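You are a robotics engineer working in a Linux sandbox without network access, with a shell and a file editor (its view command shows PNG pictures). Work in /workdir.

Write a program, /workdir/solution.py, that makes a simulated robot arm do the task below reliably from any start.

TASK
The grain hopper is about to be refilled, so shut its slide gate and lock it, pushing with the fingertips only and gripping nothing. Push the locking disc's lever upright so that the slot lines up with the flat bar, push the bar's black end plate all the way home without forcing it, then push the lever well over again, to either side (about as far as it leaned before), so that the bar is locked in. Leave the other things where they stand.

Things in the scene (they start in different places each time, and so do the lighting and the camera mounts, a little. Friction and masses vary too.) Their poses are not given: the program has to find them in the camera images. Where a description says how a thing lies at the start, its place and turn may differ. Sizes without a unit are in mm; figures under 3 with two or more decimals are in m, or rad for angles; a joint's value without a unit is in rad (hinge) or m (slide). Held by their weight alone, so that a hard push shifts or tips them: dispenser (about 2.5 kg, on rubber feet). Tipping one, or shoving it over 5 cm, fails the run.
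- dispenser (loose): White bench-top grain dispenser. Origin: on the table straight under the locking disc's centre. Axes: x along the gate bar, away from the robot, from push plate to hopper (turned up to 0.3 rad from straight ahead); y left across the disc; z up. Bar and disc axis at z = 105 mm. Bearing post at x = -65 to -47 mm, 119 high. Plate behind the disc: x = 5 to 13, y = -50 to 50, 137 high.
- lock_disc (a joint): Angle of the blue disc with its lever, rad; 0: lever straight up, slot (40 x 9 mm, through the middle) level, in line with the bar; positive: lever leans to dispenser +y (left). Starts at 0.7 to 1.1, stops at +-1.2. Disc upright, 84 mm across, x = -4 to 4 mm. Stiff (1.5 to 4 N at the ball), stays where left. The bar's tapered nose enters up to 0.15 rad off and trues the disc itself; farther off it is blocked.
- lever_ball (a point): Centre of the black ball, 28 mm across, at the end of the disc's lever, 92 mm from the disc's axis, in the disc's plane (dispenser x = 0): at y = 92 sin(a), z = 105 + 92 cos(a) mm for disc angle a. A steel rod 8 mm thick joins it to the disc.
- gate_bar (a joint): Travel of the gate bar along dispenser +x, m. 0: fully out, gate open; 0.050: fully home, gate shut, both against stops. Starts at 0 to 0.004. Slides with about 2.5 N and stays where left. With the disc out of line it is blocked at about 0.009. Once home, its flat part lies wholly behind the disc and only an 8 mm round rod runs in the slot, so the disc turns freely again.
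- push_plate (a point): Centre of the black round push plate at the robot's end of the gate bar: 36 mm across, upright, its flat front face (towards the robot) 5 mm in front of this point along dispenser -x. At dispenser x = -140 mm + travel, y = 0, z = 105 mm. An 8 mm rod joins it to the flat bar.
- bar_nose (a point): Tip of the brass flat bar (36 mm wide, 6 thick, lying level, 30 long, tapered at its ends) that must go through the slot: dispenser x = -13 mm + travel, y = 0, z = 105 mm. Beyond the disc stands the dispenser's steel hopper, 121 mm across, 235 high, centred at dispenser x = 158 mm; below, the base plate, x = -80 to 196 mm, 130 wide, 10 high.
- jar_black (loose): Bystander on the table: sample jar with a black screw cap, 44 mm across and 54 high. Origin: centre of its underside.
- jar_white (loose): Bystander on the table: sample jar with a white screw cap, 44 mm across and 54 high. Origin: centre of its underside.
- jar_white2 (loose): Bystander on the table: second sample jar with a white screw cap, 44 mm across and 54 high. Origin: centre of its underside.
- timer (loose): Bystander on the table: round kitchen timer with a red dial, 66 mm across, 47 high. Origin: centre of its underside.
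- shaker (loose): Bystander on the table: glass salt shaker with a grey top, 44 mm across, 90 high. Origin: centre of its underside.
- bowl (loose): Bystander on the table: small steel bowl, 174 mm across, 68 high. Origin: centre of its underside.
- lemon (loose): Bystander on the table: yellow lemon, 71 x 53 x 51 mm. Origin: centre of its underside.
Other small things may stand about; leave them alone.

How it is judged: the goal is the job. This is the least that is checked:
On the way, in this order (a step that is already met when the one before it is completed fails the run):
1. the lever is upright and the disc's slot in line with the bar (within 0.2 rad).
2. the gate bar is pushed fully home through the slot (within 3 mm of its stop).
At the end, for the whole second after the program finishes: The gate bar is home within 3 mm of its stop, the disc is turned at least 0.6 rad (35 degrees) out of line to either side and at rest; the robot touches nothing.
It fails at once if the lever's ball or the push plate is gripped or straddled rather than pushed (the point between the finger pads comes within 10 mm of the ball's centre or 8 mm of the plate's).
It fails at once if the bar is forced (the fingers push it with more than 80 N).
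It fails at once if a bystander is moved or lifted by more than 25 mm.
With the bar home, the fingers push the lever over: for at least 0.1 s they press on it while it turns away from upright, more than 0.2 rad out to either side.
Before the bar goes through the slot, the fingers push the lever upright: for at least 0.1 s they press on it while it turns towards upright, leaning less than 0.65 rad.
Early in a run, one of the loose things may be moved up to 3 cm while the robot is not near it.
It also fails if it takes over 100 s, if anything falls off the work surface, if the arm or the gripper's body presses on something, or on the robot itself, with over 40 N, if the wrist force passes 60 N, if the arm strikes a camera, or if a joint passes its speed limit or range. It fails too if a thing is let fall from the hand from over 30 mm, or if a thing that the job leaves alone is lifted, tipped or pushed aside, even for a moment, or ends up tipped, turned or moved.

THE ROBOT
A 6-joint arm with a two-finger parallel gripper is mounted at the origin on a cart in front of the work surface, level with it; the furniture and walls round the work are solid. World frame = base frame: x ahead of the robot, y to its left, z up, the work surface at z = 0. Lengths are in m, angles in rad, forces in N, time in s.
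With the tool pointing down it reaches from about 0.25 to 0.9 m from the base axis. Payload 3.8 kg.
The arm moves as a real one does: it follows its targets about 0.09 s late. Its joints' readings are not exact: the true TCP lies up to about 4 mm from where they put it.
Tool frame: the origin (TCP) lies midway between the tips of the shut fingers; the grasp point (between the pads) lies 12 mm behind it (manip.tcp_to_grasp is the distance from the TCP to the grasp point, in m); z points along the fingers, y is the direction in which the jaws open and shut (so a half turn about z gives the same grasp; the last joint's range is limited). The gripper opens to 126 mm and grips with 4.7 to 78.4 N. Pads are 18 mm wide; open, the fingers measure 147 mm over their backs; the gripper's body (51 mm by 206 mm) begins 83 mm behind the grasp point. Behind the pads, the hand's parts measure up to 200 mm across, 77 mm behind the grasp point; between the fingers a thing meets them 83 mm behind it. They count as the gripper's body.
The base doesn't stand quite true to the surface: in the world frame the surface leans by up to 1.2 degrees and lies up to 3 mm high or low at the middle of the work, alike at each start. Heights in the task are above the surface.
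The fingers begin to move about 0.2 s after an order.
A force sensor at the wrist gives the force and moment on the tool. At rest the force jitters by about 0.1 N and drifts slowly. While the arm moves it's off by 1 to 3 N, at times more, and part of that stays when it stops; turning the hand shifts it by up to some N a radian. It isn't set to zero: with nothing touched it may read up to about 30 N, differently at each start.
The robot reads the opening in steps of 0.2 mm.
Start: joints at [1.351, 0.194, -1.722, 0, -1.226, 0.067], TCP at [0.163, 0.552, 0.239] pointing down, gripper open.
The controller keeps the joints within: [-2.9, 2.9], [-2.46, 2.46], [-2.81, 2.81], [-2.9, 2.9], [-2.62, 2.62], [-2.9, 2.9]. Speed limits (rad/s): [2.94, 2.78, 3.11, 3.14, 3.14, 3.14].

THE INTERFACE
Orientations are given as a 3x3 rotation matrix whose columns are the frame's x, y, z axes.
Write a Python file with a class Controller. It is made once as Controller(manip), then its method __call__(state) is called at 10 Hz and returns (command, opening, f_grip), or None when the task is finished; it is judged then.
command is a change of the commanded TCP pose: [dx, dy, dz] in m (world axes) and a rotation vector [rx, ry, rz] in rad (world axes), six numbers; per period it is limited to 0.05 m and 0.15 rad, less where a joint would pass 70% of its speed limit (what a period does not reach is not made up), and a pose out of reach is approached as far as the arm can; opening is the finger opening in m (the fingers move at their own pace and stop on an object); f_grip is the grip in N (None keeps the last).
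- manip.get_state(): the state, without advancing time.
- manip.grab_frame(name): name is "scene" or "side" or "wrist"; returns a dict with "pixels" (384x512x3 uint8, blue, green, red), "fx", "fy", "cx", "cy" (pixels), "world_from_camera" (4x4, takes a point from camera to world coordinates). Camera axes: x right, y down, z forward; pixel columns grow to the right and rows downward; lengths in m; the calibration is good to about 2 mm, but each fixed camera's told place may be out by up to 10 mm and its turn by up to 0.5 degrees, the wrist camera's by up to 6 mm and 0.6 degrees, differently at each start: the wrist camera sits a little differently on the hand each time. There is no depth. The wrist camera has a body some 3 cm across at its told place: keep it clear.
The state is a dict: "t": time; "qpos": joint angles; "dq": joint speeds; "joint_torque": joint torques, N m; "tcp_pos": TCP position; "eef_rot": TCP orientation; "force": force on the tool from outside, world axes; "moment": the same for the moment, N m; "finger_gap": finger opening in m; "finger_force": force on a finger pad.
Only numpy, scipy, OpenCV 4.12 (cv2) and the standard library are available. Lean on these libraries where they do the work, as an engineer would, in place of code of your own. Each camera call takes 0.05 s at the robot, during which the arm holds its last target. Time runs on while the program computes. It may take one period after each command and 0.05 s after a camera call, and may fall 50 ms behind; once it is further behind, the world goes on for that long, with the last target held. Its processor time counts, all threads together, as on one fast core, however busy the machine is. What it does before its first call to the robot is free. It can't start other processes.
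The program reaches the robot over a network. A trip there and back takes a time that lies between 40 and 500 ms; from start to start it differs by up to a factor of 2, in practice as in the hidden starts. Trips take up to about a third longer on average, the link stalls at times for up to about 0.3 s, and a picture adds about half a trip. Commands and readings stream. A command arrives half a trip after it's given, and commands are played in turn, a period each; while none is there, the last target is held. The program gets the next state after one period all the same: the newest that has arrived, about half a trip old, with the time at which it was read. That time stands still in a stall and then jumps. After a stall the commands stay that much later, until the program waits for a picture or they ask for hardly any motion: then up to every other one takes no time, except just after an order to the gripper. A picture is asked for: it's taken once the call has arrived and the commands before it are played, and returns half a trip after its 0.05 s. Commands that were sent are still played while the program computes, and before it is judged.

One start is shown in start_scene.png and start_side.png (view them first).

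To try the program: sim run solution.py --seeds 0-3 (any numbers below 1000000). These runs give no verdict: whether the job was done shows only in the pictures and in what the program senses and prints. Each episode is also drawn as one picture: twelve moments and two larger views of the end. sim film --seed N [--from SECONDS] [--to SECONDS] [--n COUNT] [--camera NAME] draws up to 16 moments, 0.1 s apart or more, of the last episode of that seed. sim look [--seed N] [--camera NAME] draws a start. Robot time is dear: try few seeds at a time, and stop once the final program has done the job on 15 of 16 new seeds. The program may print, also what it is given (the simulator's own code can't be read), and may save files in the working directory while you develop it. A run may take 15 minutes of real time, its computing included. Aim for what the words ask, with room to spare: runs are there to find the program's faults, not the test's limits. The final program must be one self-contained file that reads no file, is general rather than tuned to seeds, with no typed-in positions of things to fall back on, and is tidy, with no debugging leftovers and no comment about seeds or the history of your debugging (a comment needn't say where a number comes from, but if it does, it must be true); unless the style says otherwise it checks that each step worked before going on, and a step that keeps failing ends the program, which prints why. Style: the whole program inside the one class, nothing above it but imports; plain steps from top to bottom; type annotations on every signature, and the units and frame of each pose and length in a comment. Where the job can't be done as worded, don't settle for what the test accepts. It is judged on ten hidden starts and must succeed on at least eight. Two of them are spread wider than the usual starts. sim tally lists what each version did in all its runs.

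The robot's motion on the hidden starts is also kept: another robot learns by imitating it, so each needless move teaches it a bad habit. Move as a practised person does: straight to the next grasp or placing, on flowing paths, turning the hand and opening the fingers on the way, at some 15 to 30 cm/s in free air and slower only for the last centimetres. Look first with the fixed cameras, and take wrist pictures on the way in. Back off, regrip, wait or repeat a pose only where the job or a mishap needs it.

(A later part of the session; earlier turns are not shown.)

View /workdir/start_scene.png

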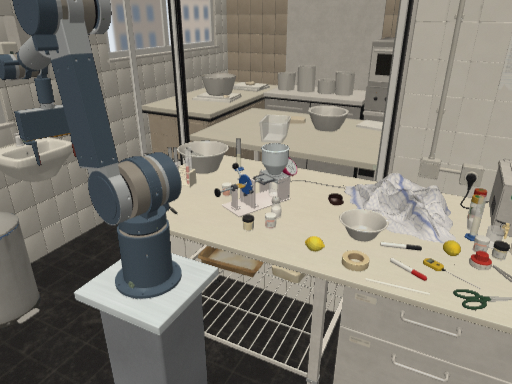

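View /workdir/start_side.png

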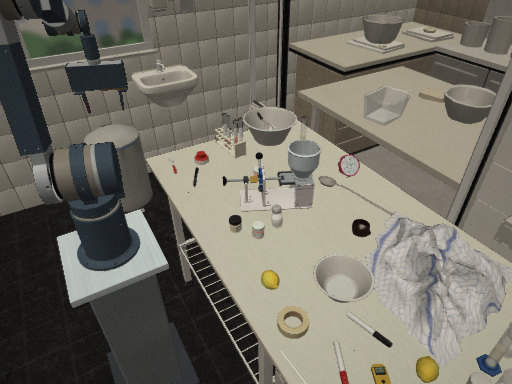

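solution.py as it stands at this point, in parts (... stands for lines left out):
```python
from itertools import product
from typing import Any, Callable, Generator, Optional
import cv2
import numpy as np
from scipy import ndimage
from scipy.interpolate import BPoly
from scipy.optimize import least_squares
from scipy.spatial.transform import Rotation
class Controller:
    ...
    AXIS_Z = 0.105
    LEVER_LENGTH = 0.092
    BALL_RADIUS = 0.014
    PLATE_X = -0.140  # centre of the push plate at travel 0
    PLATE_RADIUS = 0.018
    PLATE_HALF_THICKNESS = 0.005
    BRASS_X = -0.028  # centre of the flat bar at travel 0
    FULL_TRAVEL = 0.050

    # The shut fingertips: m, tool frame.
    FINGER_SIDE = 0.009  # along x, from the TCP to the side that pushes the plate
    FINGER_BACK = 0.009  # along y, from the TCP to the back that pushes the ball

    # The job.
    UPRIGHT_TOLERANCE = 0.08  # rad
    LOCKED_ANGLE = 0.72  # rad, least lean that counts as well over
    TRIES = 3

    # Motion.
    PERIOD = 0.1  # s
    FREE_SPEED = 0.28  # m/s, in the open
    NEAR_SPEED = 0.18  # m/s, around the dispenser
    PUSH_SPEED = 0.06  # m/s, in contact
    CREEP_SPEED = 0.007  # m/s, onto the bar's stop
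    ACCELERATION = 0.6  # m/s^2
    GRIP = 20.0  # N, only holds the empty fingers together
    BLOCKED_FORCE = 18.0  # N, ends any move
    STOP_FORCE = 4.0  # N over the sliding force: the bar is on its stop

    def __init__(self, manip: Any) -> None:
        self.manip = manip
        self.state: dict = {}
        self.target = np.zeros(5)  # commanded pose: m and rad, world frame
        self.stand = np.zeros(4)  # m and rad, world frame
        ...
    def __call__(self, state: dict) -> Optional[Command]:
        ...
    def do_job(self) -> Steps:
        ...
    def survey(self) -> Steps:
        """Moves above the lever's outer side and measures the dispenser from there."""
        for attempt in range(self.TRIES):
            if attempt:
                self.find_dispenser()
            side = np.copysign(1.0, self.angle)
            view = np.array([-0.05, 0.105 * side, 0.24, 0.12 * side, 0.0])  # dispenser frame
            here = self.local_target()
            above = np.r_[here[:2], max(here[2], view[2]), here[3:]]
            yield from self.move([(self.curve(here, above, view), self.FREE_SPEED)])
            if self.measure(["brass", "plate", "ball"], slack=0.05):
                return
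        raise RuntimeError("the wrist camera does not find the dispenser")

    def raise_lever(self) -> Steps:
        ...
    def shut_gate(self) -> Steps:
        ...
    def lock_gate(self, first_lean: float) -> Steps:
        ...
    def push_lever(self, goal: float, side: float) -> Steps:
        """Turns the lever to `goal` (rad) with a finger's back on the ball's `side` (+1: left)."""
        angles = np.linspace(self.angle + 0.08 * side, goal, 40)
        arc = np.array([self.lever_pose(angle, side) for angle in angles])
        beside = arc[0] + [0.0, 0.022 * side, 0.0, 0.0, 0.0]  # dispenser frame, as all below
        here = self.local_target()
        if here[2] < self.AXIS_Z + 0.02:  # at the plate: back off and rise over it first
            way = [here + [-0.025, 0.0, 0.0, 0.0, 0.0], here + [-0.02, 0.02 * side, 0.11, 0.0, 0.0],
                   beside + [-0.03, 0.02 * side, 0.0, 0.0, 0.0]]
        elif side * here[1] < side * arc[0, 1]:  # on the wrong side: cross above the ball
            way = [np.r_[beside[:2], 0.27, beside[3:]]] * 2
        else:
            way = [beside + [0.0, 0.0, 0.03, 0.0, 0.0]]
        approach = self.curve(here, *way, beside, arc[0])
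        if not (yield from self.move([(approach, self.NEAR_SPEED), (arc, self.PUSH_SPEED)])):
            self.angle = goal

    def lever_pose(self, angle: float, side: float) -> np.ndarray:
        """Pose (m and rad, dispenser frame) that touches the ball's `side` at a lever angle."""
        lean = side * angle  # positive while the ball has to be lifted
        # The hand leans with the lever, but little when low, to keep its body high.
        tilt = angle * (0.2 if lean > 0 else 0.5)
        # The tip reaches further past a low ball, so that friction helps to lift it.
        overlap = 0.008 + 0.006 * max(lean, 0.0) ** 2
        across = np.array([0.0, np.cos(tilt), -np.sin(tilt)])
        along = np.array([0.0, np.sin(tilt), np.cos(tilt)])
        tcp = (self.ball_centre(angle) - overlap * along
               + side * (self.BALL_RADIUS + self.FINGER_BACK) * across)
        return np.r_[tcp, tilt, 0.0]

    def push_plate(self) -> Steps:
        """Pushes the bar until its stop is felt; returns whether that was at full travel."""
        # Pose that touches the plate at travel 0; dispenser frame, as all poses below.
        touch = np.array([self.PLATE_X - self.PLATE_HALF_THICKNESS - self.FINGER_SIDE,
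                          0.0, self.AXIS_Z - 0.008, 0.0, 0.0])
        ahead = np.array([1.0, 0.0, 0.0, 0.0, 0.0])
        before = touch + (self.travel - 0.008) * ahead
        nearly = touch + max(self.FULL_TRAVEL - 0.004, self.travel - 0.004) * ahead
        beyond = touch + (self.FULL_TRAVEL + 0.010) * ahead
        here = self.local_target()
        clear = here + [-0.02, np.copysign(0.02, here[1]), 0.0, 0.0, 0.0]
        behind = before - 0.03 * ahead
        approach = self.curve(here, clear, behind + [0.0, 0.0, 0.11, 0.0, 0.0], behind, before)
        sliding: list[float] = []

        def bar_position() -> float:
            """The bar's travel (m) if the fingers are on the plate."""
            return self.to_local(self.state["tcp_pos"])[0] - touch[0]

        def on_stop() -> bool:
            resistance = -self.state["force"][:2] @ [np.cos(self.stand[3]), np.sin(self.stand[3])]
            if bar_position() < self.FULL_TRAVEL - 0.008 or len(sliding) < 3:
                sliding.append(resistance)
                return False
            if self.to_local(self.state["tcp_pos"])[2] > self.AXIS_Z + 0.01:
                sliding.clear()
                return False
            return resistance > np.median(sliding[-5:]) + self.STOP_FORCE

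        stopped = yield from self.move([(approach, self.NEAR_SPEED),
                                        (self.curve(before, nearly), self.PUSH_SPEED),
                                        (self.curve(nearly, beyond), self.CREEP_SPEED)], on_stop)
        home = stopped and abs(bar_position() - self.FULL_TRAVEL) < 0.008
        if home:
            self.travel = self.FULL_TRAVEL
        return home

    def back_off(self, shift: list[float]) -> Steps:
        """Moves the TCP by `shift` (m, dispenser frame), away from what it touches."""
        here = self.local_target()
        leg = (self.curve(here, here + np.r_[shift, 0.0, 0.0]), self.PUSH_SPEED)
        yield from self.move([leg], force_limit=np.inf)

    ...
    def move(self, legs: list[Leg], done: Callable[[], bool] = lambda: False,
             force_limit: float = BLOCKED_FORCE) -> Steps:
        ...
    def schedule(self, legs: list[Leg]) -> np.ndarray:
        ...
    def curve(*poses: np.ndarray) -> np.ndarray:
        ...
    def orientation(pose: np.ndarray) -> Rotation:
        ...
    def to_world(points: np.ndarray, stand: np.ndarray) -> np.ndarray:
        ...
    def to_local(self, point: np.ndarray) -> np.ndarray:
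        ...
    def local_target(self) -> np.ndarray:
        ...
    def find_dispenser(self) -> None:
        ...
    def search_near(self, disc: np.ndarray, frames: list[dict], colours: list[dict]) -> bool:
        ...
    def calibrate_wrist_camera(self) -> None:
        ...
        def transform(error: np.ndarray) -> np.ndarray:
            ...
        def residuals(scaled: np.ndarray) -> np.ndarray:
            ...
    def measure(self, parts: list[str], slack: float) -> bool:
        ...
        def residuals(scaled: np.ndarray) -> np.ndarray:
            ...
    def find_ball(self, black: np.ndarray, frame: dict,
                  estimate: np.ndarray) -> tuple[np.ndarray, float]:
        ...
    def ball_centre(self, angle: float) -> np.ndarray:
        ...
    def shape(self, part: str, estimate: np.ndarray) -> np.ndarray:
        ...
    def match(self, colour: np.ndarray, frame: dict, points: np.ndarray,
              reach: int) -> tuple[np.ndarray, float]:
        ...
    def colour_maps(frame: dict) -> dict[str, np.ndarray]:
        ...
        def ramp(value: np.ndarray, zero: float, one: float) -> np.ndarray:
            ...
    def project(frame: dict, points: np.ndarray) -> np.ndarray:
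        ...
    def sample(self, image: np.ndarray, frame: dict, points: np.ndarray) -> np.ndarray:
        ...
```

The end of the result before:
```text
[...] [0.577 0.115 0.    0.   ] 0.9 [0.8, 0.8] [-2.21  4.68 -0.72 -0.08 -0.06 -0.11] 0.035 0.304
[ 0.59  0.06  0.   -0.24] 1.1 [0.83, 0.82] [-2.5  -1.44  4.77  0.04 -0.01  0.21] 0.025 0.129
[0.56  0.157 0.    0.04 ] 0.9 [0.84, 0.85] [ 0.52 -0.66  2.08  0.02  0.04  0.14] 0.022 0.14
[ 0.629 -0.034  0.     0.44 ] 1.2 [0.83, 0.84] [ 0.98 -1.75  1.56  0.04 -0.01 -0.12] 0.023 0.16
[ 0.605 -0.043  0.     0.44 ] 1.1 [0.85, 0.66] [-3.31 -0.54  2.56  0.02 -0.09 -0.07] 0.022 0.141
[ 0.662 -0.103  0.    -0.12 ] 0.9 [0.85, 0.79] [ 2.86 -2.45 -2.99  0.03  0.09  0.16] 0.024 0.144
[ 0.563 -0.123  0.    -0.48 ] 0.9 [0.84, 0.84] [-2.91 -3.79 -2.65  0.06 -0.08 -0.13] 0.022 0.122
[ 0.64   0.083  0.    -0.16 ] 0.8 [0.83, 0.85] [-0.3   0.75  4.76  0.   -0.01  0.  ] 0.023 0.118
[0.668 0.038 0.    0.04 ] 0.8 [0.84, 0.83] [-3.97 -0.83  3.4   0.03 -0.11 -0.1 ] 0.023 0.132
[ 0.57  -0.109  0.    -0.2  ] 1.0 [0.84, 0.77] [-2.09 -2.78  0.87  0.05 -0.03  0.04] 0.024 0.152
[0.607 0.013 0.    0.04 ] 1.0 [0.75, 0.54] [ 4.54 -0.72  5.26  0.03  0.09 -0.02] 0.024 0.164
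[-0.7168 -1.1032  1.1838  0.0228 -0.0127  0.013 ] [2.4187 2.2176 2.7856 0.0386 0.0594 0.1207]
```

```bash
cd /workdir; cat > devtail.py <<'E'

import pickle,time
Base=Controller
class Rec:
    def __init__(s,m): s.m=m; s.frames=[]
    def grab_frame(s,n):
        f=s.m.grab_frame(n); s.frames.append((n,f)); return f
    def get_state(s): return s.m.get_state()
class Controller(Base):
    def __init__(s,m):
        super().__init__(Rec(m)); s.log=[]; s.meas=[]; s.ms=[]
    def match(s,c,f,p,r):
        o=super().match(c,f,p,r); s.ms.append(o); return o
    def measure(s,parts,slack):
        pr=np.r_[s.stand,s.angle,s.travel]; s.ms=[]
        ok=super().measure(parts,slack); po=np.r_[s.stand,s.angle,s.travel]
        s.meas.append((parts,slack,pr,po,s.manip.frames[-1][1],s.mount_error,ok))
        print(round(s.state['t'],1),parts,ok,np.round(po,4),'d',np.round((po-pr)*[1e3,1e3,1e3,1,1,1e3],2))
        return ok
    def __call__(s,st):
        r=super().__call__(st)
        s.log.append((st,s.local_target(),s.to_local(st['tcp_pos']),s.stand.copy()))
        if r is None: pickle.dump(dict(log=s.log,meas=s.meas,frames=s.manip.frames),open(f'/workdir/data/run_{time.time_ns()}.pkl','wb'))
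        return r
np.set_printoptions(suppress=True,linewidth=200)
E
cat > show.py <<'E'
import pickle,glob,cv2,numpy as np,sys
from solution import Controller as C
np.set_printoptions(precision=1,suppress=True,linewidth=170)
n=int(sys.argv[1]);D=[pickle.load(open(f,'rb')) for f in sorted(glob.glob('data/run_*.pkl'))[-n:]]
c=C(None);rows=[]
for d in D:
    r=[]
    for parts,sl,pr,po,f,me,ok in d['meas'][:4]:
        f=dict(f,world_from_camera=f['world_from_camera']@me)
        im=cv2.resize(f['pixels'][70:310,140:400],None,fx=2,fy=2,interpolation=cv2.INTER_CUBIC)
        im=(255*(im/255)**.7).astype(np.uint8)
        for p in('ball','plate','brass'):
            h=cv2.convexHull(np.int32(((c.project(f,c.shape(p,po))-[140,70]+.5)*2-.5)*16));cv2.polylines(im,[h],True,(0,255,0) if ok else (0,0,255),1,cv2.LINE_AA,4)
        r.append(im)
    rows.append(np.hstack((r+[r[0]*0]*3)[:max(3,max(len(x['meas'][:4]) for x in D))]))
    if len(sys.argv)>2:
        f0=d['log'][0][0]['force']
        for st,t,p,s in d['log'][22:]:
            F=st['force']-f0;cs,sn=np.cos(s[3]),np.sin(s[3])
            print(f"{st['t']:.2f}",t[:3]*1e3,p*1e3,np.array([cs*F[0]+sn*F[1],-sn*F[0]+cs*F[1],F[2]]))
cv2.imwrite('m.png',np.vstack(rows))
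E
cat solution.py devtail.py > dev.py; sim run dev.py --seeds 0; python3 show.py 1 v
```

View /workdir/m.png

```text
seed 0: ran (18.08 s, 0.07 s of it while the program computed)
  peaks (forces smoothed over 0.04 s; joint_speed as a share of its limit): {'wrist_N': 18.39, 'joint_speed': 0.33}
  printed:
    4.1 ['brass', 'plate', 'ball'] True [ 0.5887 -0.0498 -0.0007 -0.4104  1.0276  0.0029] d [ 1.73  7.23 -0.66 -0.01  0.03  2.87]
    7.8 ['ball'] True [ 0.589  -0.0499 -0.0008 -0.4105  0.0365  0.0029] d [ 0.27 -0.12 -0.13 -0.    0.04  0.  ]
    16.3 ['ball', 'plate'] True [ 0.5889 -0.0504 -0.0009 -0.4094 -0.9708  0.0494] d [-0.1  -0.54 -0.11  0.    0.03 -0.55]
    Gate shut and locked: bar at 49 mm, lever at -0.97 rad.
seed 0 drawn, picture: /workdir/pics/film_21_0.png
1 run
3.30 [-155.7  158.   240. ] [-262.2  210.1  241.7] [ 1.9 -0.9 -0.5]
3.40 [-132.8  146.5  240. ] [-239.3  198.8  241.9] [ 1.2 -1.4  0.6]
3.45 [-109.9  135.   240. ] [-227.9  193.   241.9] [ 1.2 -0.8  0.9]
3.61 [-88.7 124.4 240. ] [-191.7  174.9  242.1] [ 1.3 -0.3 -1.8]
3.67 [-71.9 116.  240. ] [-178.4  168.2  242.1] [ 1.3 -1.2 -0.5]
3.79 [-60.6 110.3 240. ] [-149.8  154.   242.3] [ 2.1 -1.7  0.2]
3.85 [-55.3 107.6 240. ] [-136.5  147.3  242.4] [ 2.8 -0.9  0.2]
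4.02 [-50. 105. 240.] [-99.1 128.7 242.5] [ 1.4 -0.6  0.5]
4.07 [-47.5  98.4 242. ] [-88.9 115.4 243.2] [ 2.8 -2.   1.3]
4.66 [-40.6 102.  246. ] [-50.1  97.8 241.7] [ 2.  -1.6  0.1]
4.73 [-29.1 108.  251.8] [-50.1  97.7 241.7] [ 2.  -1.6  0.1]
4.84 [-18.5 113.6 254. ] [-50.2  97.7 241.9] [ 1.7 -1.6  0.1]
4.93 [-11.6 117.1 250.5] [-48.2  97.4 243.2] [ 1.4 -1.  -0.4]
5.05 [ -6.4 119.4 240.2] [-39.7  99.3 248. ] [ 1.5 -2.6 -0.6]
5.11 [ -3.1 120.4 223.4] [-33.  102.2 251.4] [ 0.8 -2.6 -0.7]
5.26 [ -1.5 120.1 205.5] [-15.3 112.5 255.9] [ 3.2 -1.4  1.1]
5.35 [ -0.7 119.  187.6] [ -9.8 115.9 252.6] [ 2.2 -1.3  1.5]
5.44 [ -0.3 117.1 169.7] [ -7.1 117.5 244.3] [ 2.2 -1.2  1.2]
5.55 [ -0.1 114.3 151.9] [ -2.7 120.6 229.3] [ 2.2 -0.7  1.7]
5.64 [ -0.  110.1 136.5] [ -0.  121.9 213.3] [ 1.7 -1.6  0.3]
5.75 [ -0.  105.1 127.7] [ -1.  120.5 192.1] [ 2.3 -2.1 -0.1]
5.85 [  0.  100.9 127.2] [ -1.9 119.4 175. ] [ 2.4 -1.8 -1.5]
5.92 [ -0.   99.  132.3] [ -2.2 119.  165.9] [ 2.5 -1.9  0.6]
6.05 [ -0.   96.6 137.5] [ -1.4 116.4 145.5] [ 2.1 -1.   0.1]
6.15 [ -0.   94.  142.6] [ -2.  109.8 131.8] [ 1.8 -1.3 -0.4]
6.24 [  0.   91.1 147.6] [ -2.2 104.  126.1] [ 1.6 -1.7 -0. ]
6.35 [  0.   87.8 152.3] [ -1.1  98.7 125.5] [ 1.8 -1.7 -0.7]
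6.46 [ -0.   84.3 156.9] [  0.8  96.3 133. ] [ 1.9 -0.8 -2. ]
6.55 [  0.   80.6 161.2] [  1.   95.2 140.3] [ 1.6 -1.4 -1.4]
6.60 [ -0.   76.6 165.3] [  1.   94.1 143.7] [ 2.1 -1.  -1.3]
6.74 [  0.   72.3 169.1] [  0.7  90.2 151.3] [ 3.1 -0.3 -1. ]
6.85 [  0.   67.8 172.7] [  0.7  86.7 156.3] [ 4.8  0.7 -0.2]
6.94 [ -0.   63.1 175.9] [  0.7  83.6 160.4] [4.7 1.2 0.2]
7.03 [ -0.   58.2 178.9] [  0.7  80.3 164.3] [6.  1.5 0.9]
7.13 [ -0.   53.1 181.4] [  0.7  76.3 168.5] [5.1 3.2 2.8]
7.22 [  0.   47.9 183.7] [  0.8  72.9 171.8] [4.9 4.  3.1]
7.31 [  0.   42.5 185.5] [  0.8  69.  175.2] [5.1 4.6 4.6]
7.46 [ -0.  37. 187.] [  1.   62.3 180.3] [3.8 6.3 7.7]
7.54 [  0.   31.4 188.1] [  0.8  58.1 182.8] [3.1 4.6 5.1]
7.65 [ -0.   25.8 188.8] [  0.2  51.9 184.9] [2.4 2.1 4. ]
7.75 [ -0.  23. 189.] [ -0.2  46.1 186.3] [1.9 1.8 3.6]
7.84 [ -2.8  24.7 189.2] [ -0.7  40.8 187.6] [2.4 1.6 3.2]
8.38 [-11.3  27.1 189.5] [ -0.5  22.4 190.3] [ 1.7 -0.7  0.7]
8.48 [-26.1  27.9 189.8] [ -0.5  22.4 190.3] [ 1.5 -0.9  1. ]
8.52 [-44.   26.9 189.3] [ -0.5  22.5 190.3] [ 1.4 -0.9  0.7]
8.64 [-61.8  24.9 187.8] [ -0.6  22.6 190.1] [ 2.8 -2.2  0. ]
8.78 [-79.4  22.4 185.2] [ -9.   25.1 189.4] [ 4.2 -1.1 -0.3]
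8.86 [-96.6  19.5 181.4] [-20.3  26.9 189.6] [ 2.2 -1.5 -1.1]
8.97 [-113.5   16.3  176.1] [-39.6  27.  189.7] [ 2.1 -2.5  1. ]
9.07 [-129.6   13.   169. ] [-59.5  25.2 188.9] [ 2.1 -2.   0.5]
9.18 [-144.6    9.6  159.8] [-78.5  22.6 186.5] [ 2.3 -1.8  0.3]
9.28 [-157.8    6.3  148.1] [-95.7  19.7 182.8] [ 2.4 -1.6  0. ]
9.36 [-167.7    3.4  133.6] [-108.4   17.4  179.1] [ 1.6 -0.9  0. ]
9.45 [-172.1    1.3  118.4] [-122.3   14.7  173.9] [ 2.3 -1.3  0.9]
9.57 [-170.5    0.3  105.9] [-139.8   11.   164.5] [ 2.4 -1.6  0.5]
9.68 [-164.8    0.    98.6] [-155.9    7.   151.9] [ 2.  -1.7  0.5]
9.78 [-157.9    0.    97. ] [-164.9    4.7  140.3] [ 1.6 -1.3  0.3]
9.88 [-151.9   -0.    97. ] [-171.2    2.5  126.5] [ 1.1 -2.1 -0.2]
9.97 [-145.9    0.    97. ] [-172.     2.   116.4] [ 0.3 -2.  -0.9]
10.07 [-139.9   -0.    97. ] [-170.2    2.2  104.9] [ 1.6 -0.7 -1.4]
10.18 [-133.9    0.    97. ] [-165.8    0.4   96.7] [ 1.3 -1.4 -1.1]
10.27 [-128.    0.   97.] [-157.7    0.8   96.5] [ 1.5 -1.9 -0.8]
10.36 [-122.   -0.   97.] [-149.9    1.4   97.9] [-2.1 -3.1 -3.3]
10.41 [-116.    0.   97.] [-146.5    1.4   98. ] [-1.4 -0.8 -2.6]
10.53 [-110.1   -0.    97. ] [-139.1    1.4   97.9] [-1.2 -1.2 -2. ]
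10.66 [-107.8    0.    97. ] [-130.6    1.4   97.8] [-0.4 -1.5 -2.4]
10.77 [-107.1    0.    97. ] [-124.3    1.3   97.9] [-1.5 -1.  -2.6]
10.87 [-106.4   -0.    97. ] [-118.5    1.3   98. ] [-1.4 -0.8 -2.9]
10.96 [-105.7    0.    97. ] [-113.2    1.2   98.1] [-0.5  0.1 -3.3]
11.08 [-105.   -0.   97.] [-107.8    1.2   98. ] [-0.2 -0.4 -2.9]
11.18 [-104.3    0.    97. ] [-106.8    1.1   98. ] [-0.6  0.5 -1.9]
11.28 [-103.6    0.    97. ] [-106.8    1.    98.1] [-0.8 -0.3 -2.4]
11.36 [-102.9   -0.    97. ] [-106.6    0.9   98.3] [-1.  -0.7 -2.7]
11.47 [-102.2   -0.    97. ] [-105.7    1.    98.2] [-0.7 -1.3 -1.2]
11.57 [-101.5    0.    97. ] [-105.1    0.9   98.1] [-3.7  0.3  1.4]
11.66 [-104.4    0.1   97.7] [-105.     0.8   98.1] [-7.3  2.5  4.9]
11.74 [-109.8    1.6  103.8] [-105.     0.8   98.1] [-10.1   3.6   6.7]
11.88 [-112.2    5.5  117.1] [-104.7    0.6   98. ] [-12.4   2.1   9.3]
11.93 [-109.4   11.9  133.5] [-104.5    0.5   98. ] [-12.5   1.9  10.2]
12.07 [-102.6   19.2  148.4] [-104.3    0.4   98. ] [-12.    1.1   9.6]
12.18 [-92.5  27.  161. ] [-104.5    0.5  100.3] [ 3.2 -1.7 -1.1]
12.24 [-80.   34.7 171.3] [-107.1    1.2  105.8] [ 2.7 -1.2 -0.6]
12.36 [-65.4  41.8 179. ] [-113.4    4.9  120.9] [ 1.2 -1.1 -1.4]
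12.47 [-49.3  47.6 184.2] [-108.9   13.4  139.1] [ 0.4 -0.7  0.5]
12.57 [-32.   51.3 187.2] [-98.1  23.4 157.3] [ 1.2 -0.6  0.1]
12.68 [-15.6  50.8 188.1] [-85.6  31.5 171.1] [ 1.5 -2.   0.2]
12.74 [ -5.3  45.9 188. ] [-76.6  36.6 177.5] [ 1.7 -1.8  0.9]
12.88 [ -0.5  37.7 187.8] [-56.9  46.2 186.2] [ 1.4 -1.6  0.1]
12.98 [  0.   31.  188.2] [-39.8  53.7 190.3] [ 2.  -1.5  0.5]
13.05 [ -0.   25.4 188.8] [-28.6  55.9 191.6] [ 2.3 -1.2  0.4]
13.18 [  0.   20.3 189.3] [-10.7  53.  191.6] [ 2.6 -0.7  0.6]
13.27 [  0.   15.8 189.6] [ -3.6  45.3 190.1] [ 1.9 -0.9 -0.3]
13.38 [  0.   11.2 189.7] [  0.4  35.4 189.6] [ 1.8 -0.9 -0.8]
13.46 [ -0.    6.7 189.6] [  1.5  27.7 189. ] [ 2.7 -1.8  0.8]
13.57 [  0.    2.2 189.2] [ -0.6  21.7 188.7] [ 2.5 -0.2 -0.4]
13.67 [ -0.   -2.3 188.6] [ -0.8  17.9 189.7] [ 2.5  0.2 -1. ]
13.78 [ -0.   -6.8 187.7] [ -0.8  12.3 190.7] [ 1.9 -0.1 -0.1]
13.88 [ -0.  -11.2 186.6] [ -0.8   8.1 190.8] [0.8 0.1 2. ]
13.96 [  0.  -15.5 185.3] [ -0.7   4.4 190.8] [ 0.6 -0.7  2.7]
14.04 [  0.  -19.7 183.7] [ -0.6   0.6 190.5] [1.5 0.2 2. ]
14.18 [  0.  -23.9 181.9] [ -0.6  -5.7 189.4] [ 1.8 -0.2  2.1]
14.26 [ -0.  -27.9 179.9] [ -0.6  -9.  188.7] [ 2.1 -0.6  1.3]
14.38 [  0.  -31.8 177.7] [ -0.7 -14.4 187.1] [ 2.4 -1.1  1.8]
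14.48 [  0.  -35.6 175.3] [ -0.8 -18.7 185.6] [ 1.8 -0.4  2. ]
14.53 [  0.  -39.2 172.7] [ -0.8 -20.4 184.9] [ 2.1 -0.4  2.1]
14.62 [ -0.  -42.7 169.8] [ -0.8 -24.2 183.7] [ 1.9 -0.9  1.5]
14.76 [ -0.  -46.  166.8] [ -0.8 -29.6 182.2] [ 1.6  0.3 -0.7]
14.87 [  0.  -49.1 163.7] [ -0.  -33.7 181.9] [ 1.1 -0.1 -1. ]
14.97 [ -0.  -52.  160.4] [  1.  -37.7 180.3] [ 0.3 -0.3  0.9]
15.07 [ -0.  -53.4 158.7] [  2.1 -41.5 177.6] [ 0.7 -0.6  1.7]
15.17 [ -0.  -51.6 160.9] [  3.1 -44.9 174.7] [ 0.9 -0.7  1.5]
15.24 [ -0.1 -47.7 168.3] [  3.2 -47.4 172.4] [ 2.1 -0.4  1.3]
15.32 [ -1.  -44.2 181.8] [  3.3 -49.9 170. ] [ 1.6 -1.3  1.3]
15.46 [ -3.4 -42.4 198.3] [  3.  -54.  165.3] [ 2.4 -0.9  1.7]
15.54 [ -7.6 -42.7 213.1] [  2.1 -54.7 163.1] [ 2.5 -2.2  0.7]
15.67 [-13.5 -44.4 225. ] [ -0.6 -53.  163. ] [ 2.8 -1.8 -0.8]
15.76 [-20.6 -47.1 233.1] [ -4.2 -47.5 167.4] [ 2.5 -0.4 -1.7]
15.88 [-28.4 -50.2 237.8] [ -6.1 -43.6 185.8] [ 2.9 -0.8 -0.6]
15.98 [-34.8 -52.8 239.6] [ -8.3 -43.2 202.9] [ 2.4 -1.4  0.4]
16.02 [-38.7 -54.5 240. ] [-10.  -43.7 209.2] [ 3.  -2.3  0.4]
16.17 [-40. -55. 240.] [-18.4 -46.5 225.8] [ 2.1 -2.1  0.2]
16.28 [-40.2 -54.4 240.1] [-24.8 -48.3 236.3] [ 2.4 -2.2  0.1]
```

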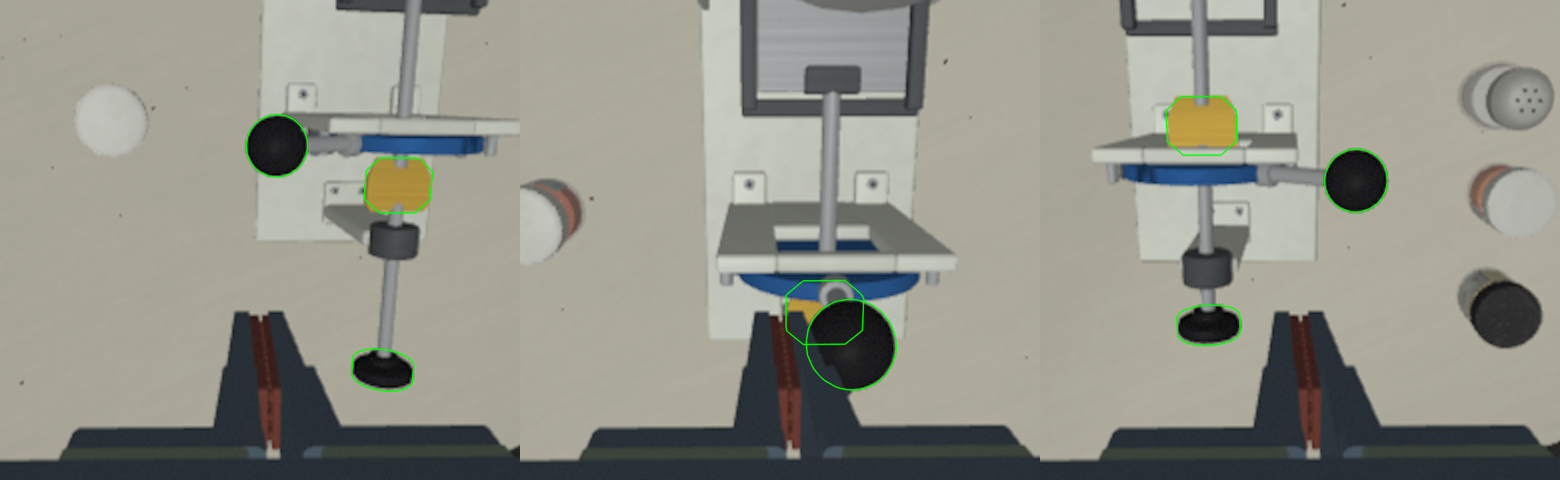

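```bash
cd /workdir; python3 - <<'E'
s=open('solution.py').read()
def rep(a,b):
    global s
    assert s.count(a)==1,a
    s=s.replace(a,b)
rep("FINGER_BACK = 0.009","FINGER_BACK = 0.0075")
rep("CREEP_SPEED = 0.007","CREEP_SPEED = 0.005")
rep("BLOCKED_FORCE = 18.0","BLOCKED_FORCE = 20.0")
rep("STOP_FORCE = 4.0","STOP_FORCE = 4.5")
rep("[-0.05, 0.105 * side, 0.24, 0.12 * side, 0.0]","[-0.06, 0.105 * side, 0.24, 0.0, 0.0]")
rep("overlap = 0.008 + 0.006 * max(lean, 0.0) ** 2","overlap = 0.007 + 0.009 * max(lean, 0.0)")
rep("self.angle + 0.08 * side","self.angle + 0.07 * side")
rep("""        elif side * here[1] < side * arc[0, 1]:  # on the wrong side: cross above the ball
            way = [np.r_[beside[:2], 0.27, beside[3:]]] * 2
""","""        elif side * (here[1] - self.ball_centre(self.angle)[1]) < 0:  # cross above the ball
            way = [np.r_[beside[:2], here[2], beside[3:]]] * 2
""")
rep("[here + [-0.025, 0.0, 0.0, 0.0, 0.0], here + [-0.02, 0.02 * side, 0.11, 0.0, 0.0],","[here + [-0.03, 0.0, 0.0, 0.0, 0.0], here + [-0.02, 0.02 * side, 0.11, 0.0, 0.0],")
a=s.index("        sliding: list[float] = []");b=s.index("    def back_off")
s=s[:a]+'''        if (yield from self.move([(approach, self.NEAR_SPEED),
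                                  (self.curve(before, nearly), self.PUSH_SPEED)])):
            return False
        sliding = self.state["force"]
        bar = np.array([np.cos(self.stand[3]), np.sin(self.stand[3]), 0.0])  # world frame

        def on_stop() -> bool:
            return (sliding - self.state["force"]) @ bar > self.STOP_FORCE

        stopped = yield from self.move([(self.curve(nearly, beyond), self.CREEP_SPEED)], on_stop)
        pushed = self.to_local(self.state["tcp_pos"])[0] - touch[0]
        if not stopped or abs(pushed - self.FULL_TRAVEL) > 0.007:
            return False
        self.travel = self.FULL_TRAVEL
        return True

'''+s[b:]
open('solution.py','w').write(s)
E
cat > stat.py <<'E'
import pickle,glob,numpy as np,sys
np.set_printoptions(precision=1,suppress=True,linewidth=170)
for fn in sorted(glob.glob('data/run_*.pkl'))[-int(sys.argv[1]):]:
    d=pickle.load(open(fn,'rb'));L=d['log']
    T=np.array([l[1] for l in L]);P=np.array([l[2] for l in L])*1e3;s=L[-1][3][3];c,sn=np.cos(s),np.sin(s)
    F=np.array([l[0]['force'] for l in L])@np.array([[c,-sn,0],[sn,c,0],[0,0,1]])
    low=np.where((P[:,2]<104)&(P[:,0]<-90))[0];i0=np.where(np.hypot(P[:,0]+60,P[:,1]-105)<25)[0][0]
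    F0=F[i0];lev=np.arange(i0,low[0]-12);k=lev[np.linalg.norm(F[lev]-F0,axis=1).argmax()]
    Fb=F[low[0]];j=low[(F[low,0]).argmin()];on=[i for i in low if F[i,0]<Fb[0]-6.5]
    lk=np.arange(low[-1]+6,len(L));m=lk[np.linalg.norm(F[lk]-F[lk[0]],axis=1).argmax()]
    print('lever',F[k]-F0,'at',P[k],'| stop',F[j]-Fb,'x',P[on[0],0].round(1) if on else None,P[j],'| lock',F[m]-F[lk[0]],P[m])
E
cat solution.py devtail.py > dev.py; sim run dev.py --seeds 7-10; mv stat.py st.py; python3 st.py 4; python3 show.py 4
```

View /workdir/m.png

```text
seed 7: ran (16.25 s, 0.06 s of it while the program computed)
  peaks (forces smoothed over 0.04 s; joint_speed as a share of its limit): {'wrist_N': 16.54, 'joint_speed': 0.31}
  printed:
    3.2 ['brass', 'plate', 'ball'] True [0.564  0.1573 0.0003 0.0152 0.8209 0.0017] d [ 4.04  0.28  0.27 -0.02 -0.08  1.66]
    6.2 ['ball'] True [ 0.5648  0.1573 -0.0001  0.0151  0.0246  0.0017] d [ 0.78  0.   -0.33 -0.    0.02  0.  ]
    14.3 ['ball', 'plate'] True [ 0.5629  0.1563  0.0002  0.0139 -0.8258  0.0495] d [-1.96 -0.95  0.24 -0.    0.02 -0.52]
    Gate shut and locked: bar at 49 mm, lever at -0.83 rad.
seed 8: ran (17.75 s, 0.07 s of it while the program computed)
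  peaks (forces smoothed over 0.04 s; joint_speed as a share of its limit): {'wrist_N': 12.14, 'joint_speed': 0.23}
  printed:
    3.9 ['brass', 'plate', 'ball'] True [ 0.6239 -0.0185  0.0007  0.492   1.0929 -0.0014] d [-5.15 15.46  0.71  0.05 -0.11 -1.44]
    7.5 ['ball'] True [ 0.6249 -0.018   0.0002  0.492   0.0229 -0.0014] d [ 1.01  0.53 -0.49 -0.    0.02  0.  ]
    15.9 ['ball', 'plate'] True [ 0.624  -0.0186  0.0004  0.4906 -0.9987  0.0496] d [-0.83 -0.58  0.19 -0.    0.   -0.44]
    Gate shut and locked: bar at 50 mm, lever at -1.00 rad.
seed 9: ran (17.17 s)
  peaks (forces smoothed over 0.04 s; joint_speed as a share of its limit): {'wrist_N': 12.76, 'joint_speed': 0.23}
  printed:
    3.7 ['brass', 'plate', 'ball'] True [ 0.6007 -0.0457 -0.0006  0.4352  0.9926  0.0027] d [  1.73 -10.7   -0.6   -0.    -0.01   2.66]
    7.1 ['ball'] True [ 0.601  -0.0456 -0.0007  0.4352  0.0195  0.0027] d [ 0.27  0.12 -0.13 -0.    0.02  0.  ]
    15.4 ['ball', 'plate'] True [ 0.6009 -0.0449 -0.0007  0.4345 -1.0044  0.0496] d [-0.13  0.65  0.07 -0.   -0.01 -0.37]
    Gate shut and locked: bar at 50 mm, lever at -1.00 rad.
seed 10: ran (17.75 s)
  peaks (forces smoothed over 0.04 s; joint_speed as a share of its limit): {'wrist_N': 16.65, 'joint_speed': 0.28}
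  printed:
    4.0 ['brass', 'plate', 'ball'] True [ 0.6544 -0.1147 -0.0005 -0.1401  0.9079 -0.001 ] d [ -7.62 -11.72  -0.54  -0.02   0.01  -1.01]
    7.2 ['ball'] True [ 0.6547 -0.1148 -0.0007 -0.1401  0.0201 -0.001 ] d [ 0.3  -0.04 -0.13 -0.    0.02  0.  ]
    15.9 ['ball', 'plate'] True [ 0.654  -0.1152 -0.0006 -0.1403 -0.9063  0.0495] d [-0.65 -0.39  0.04 -0.    0.   -0.51]
    Gate shut and locked: bar at 49 mm, lever at -0.91 rad.
seed 7 drawn, picture: /workdir/pics/film_25_7.png
seed 8 drawn, picture: /workdir/pics/film_25_8.png
seed 9 drawn, picture: /workdir/pics/film_25_9.png
seed 10 drawn, picture: /workdir/pics/film_25_10.png
4 run
lever [2.7 4.  3.5] at [  0.7  58.1 178.7] | stop [-12.9   1.2  11.4] x -106.0 [-105.9    0.8   98.1] | lock [1.8 2.1 2. ] [  0.2  18.6 189.9]
lever [2.7 3.6 0.1] at [ -0.7  79.1 158.9] | stop [-12.7  -0.   12.6] x -105.4 [-105.3    0.7   98.2] | lock [2.9 1.2 0.3] [-13.5 -43.2 236.4]
lever [-0.1  5.7 -0. ] at [ -1.3  99.7 123.1] | stop [-9.8 -2.8  5.4] x -105.9 [-105.9    0.6   98.2] | lock [-2.3  2.6  0.4] [  0.1  14.9 192.6]
lever [-0.5  2.6  3.1] at [  1.3  50.5 184.9] | stop [-10.1  -1.5   7.5] x -106.0 [-105.3    1.    98.2] | lock [ 2.4 -0.1 -1.2] [ -1.9 -44.2 197.7]
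```

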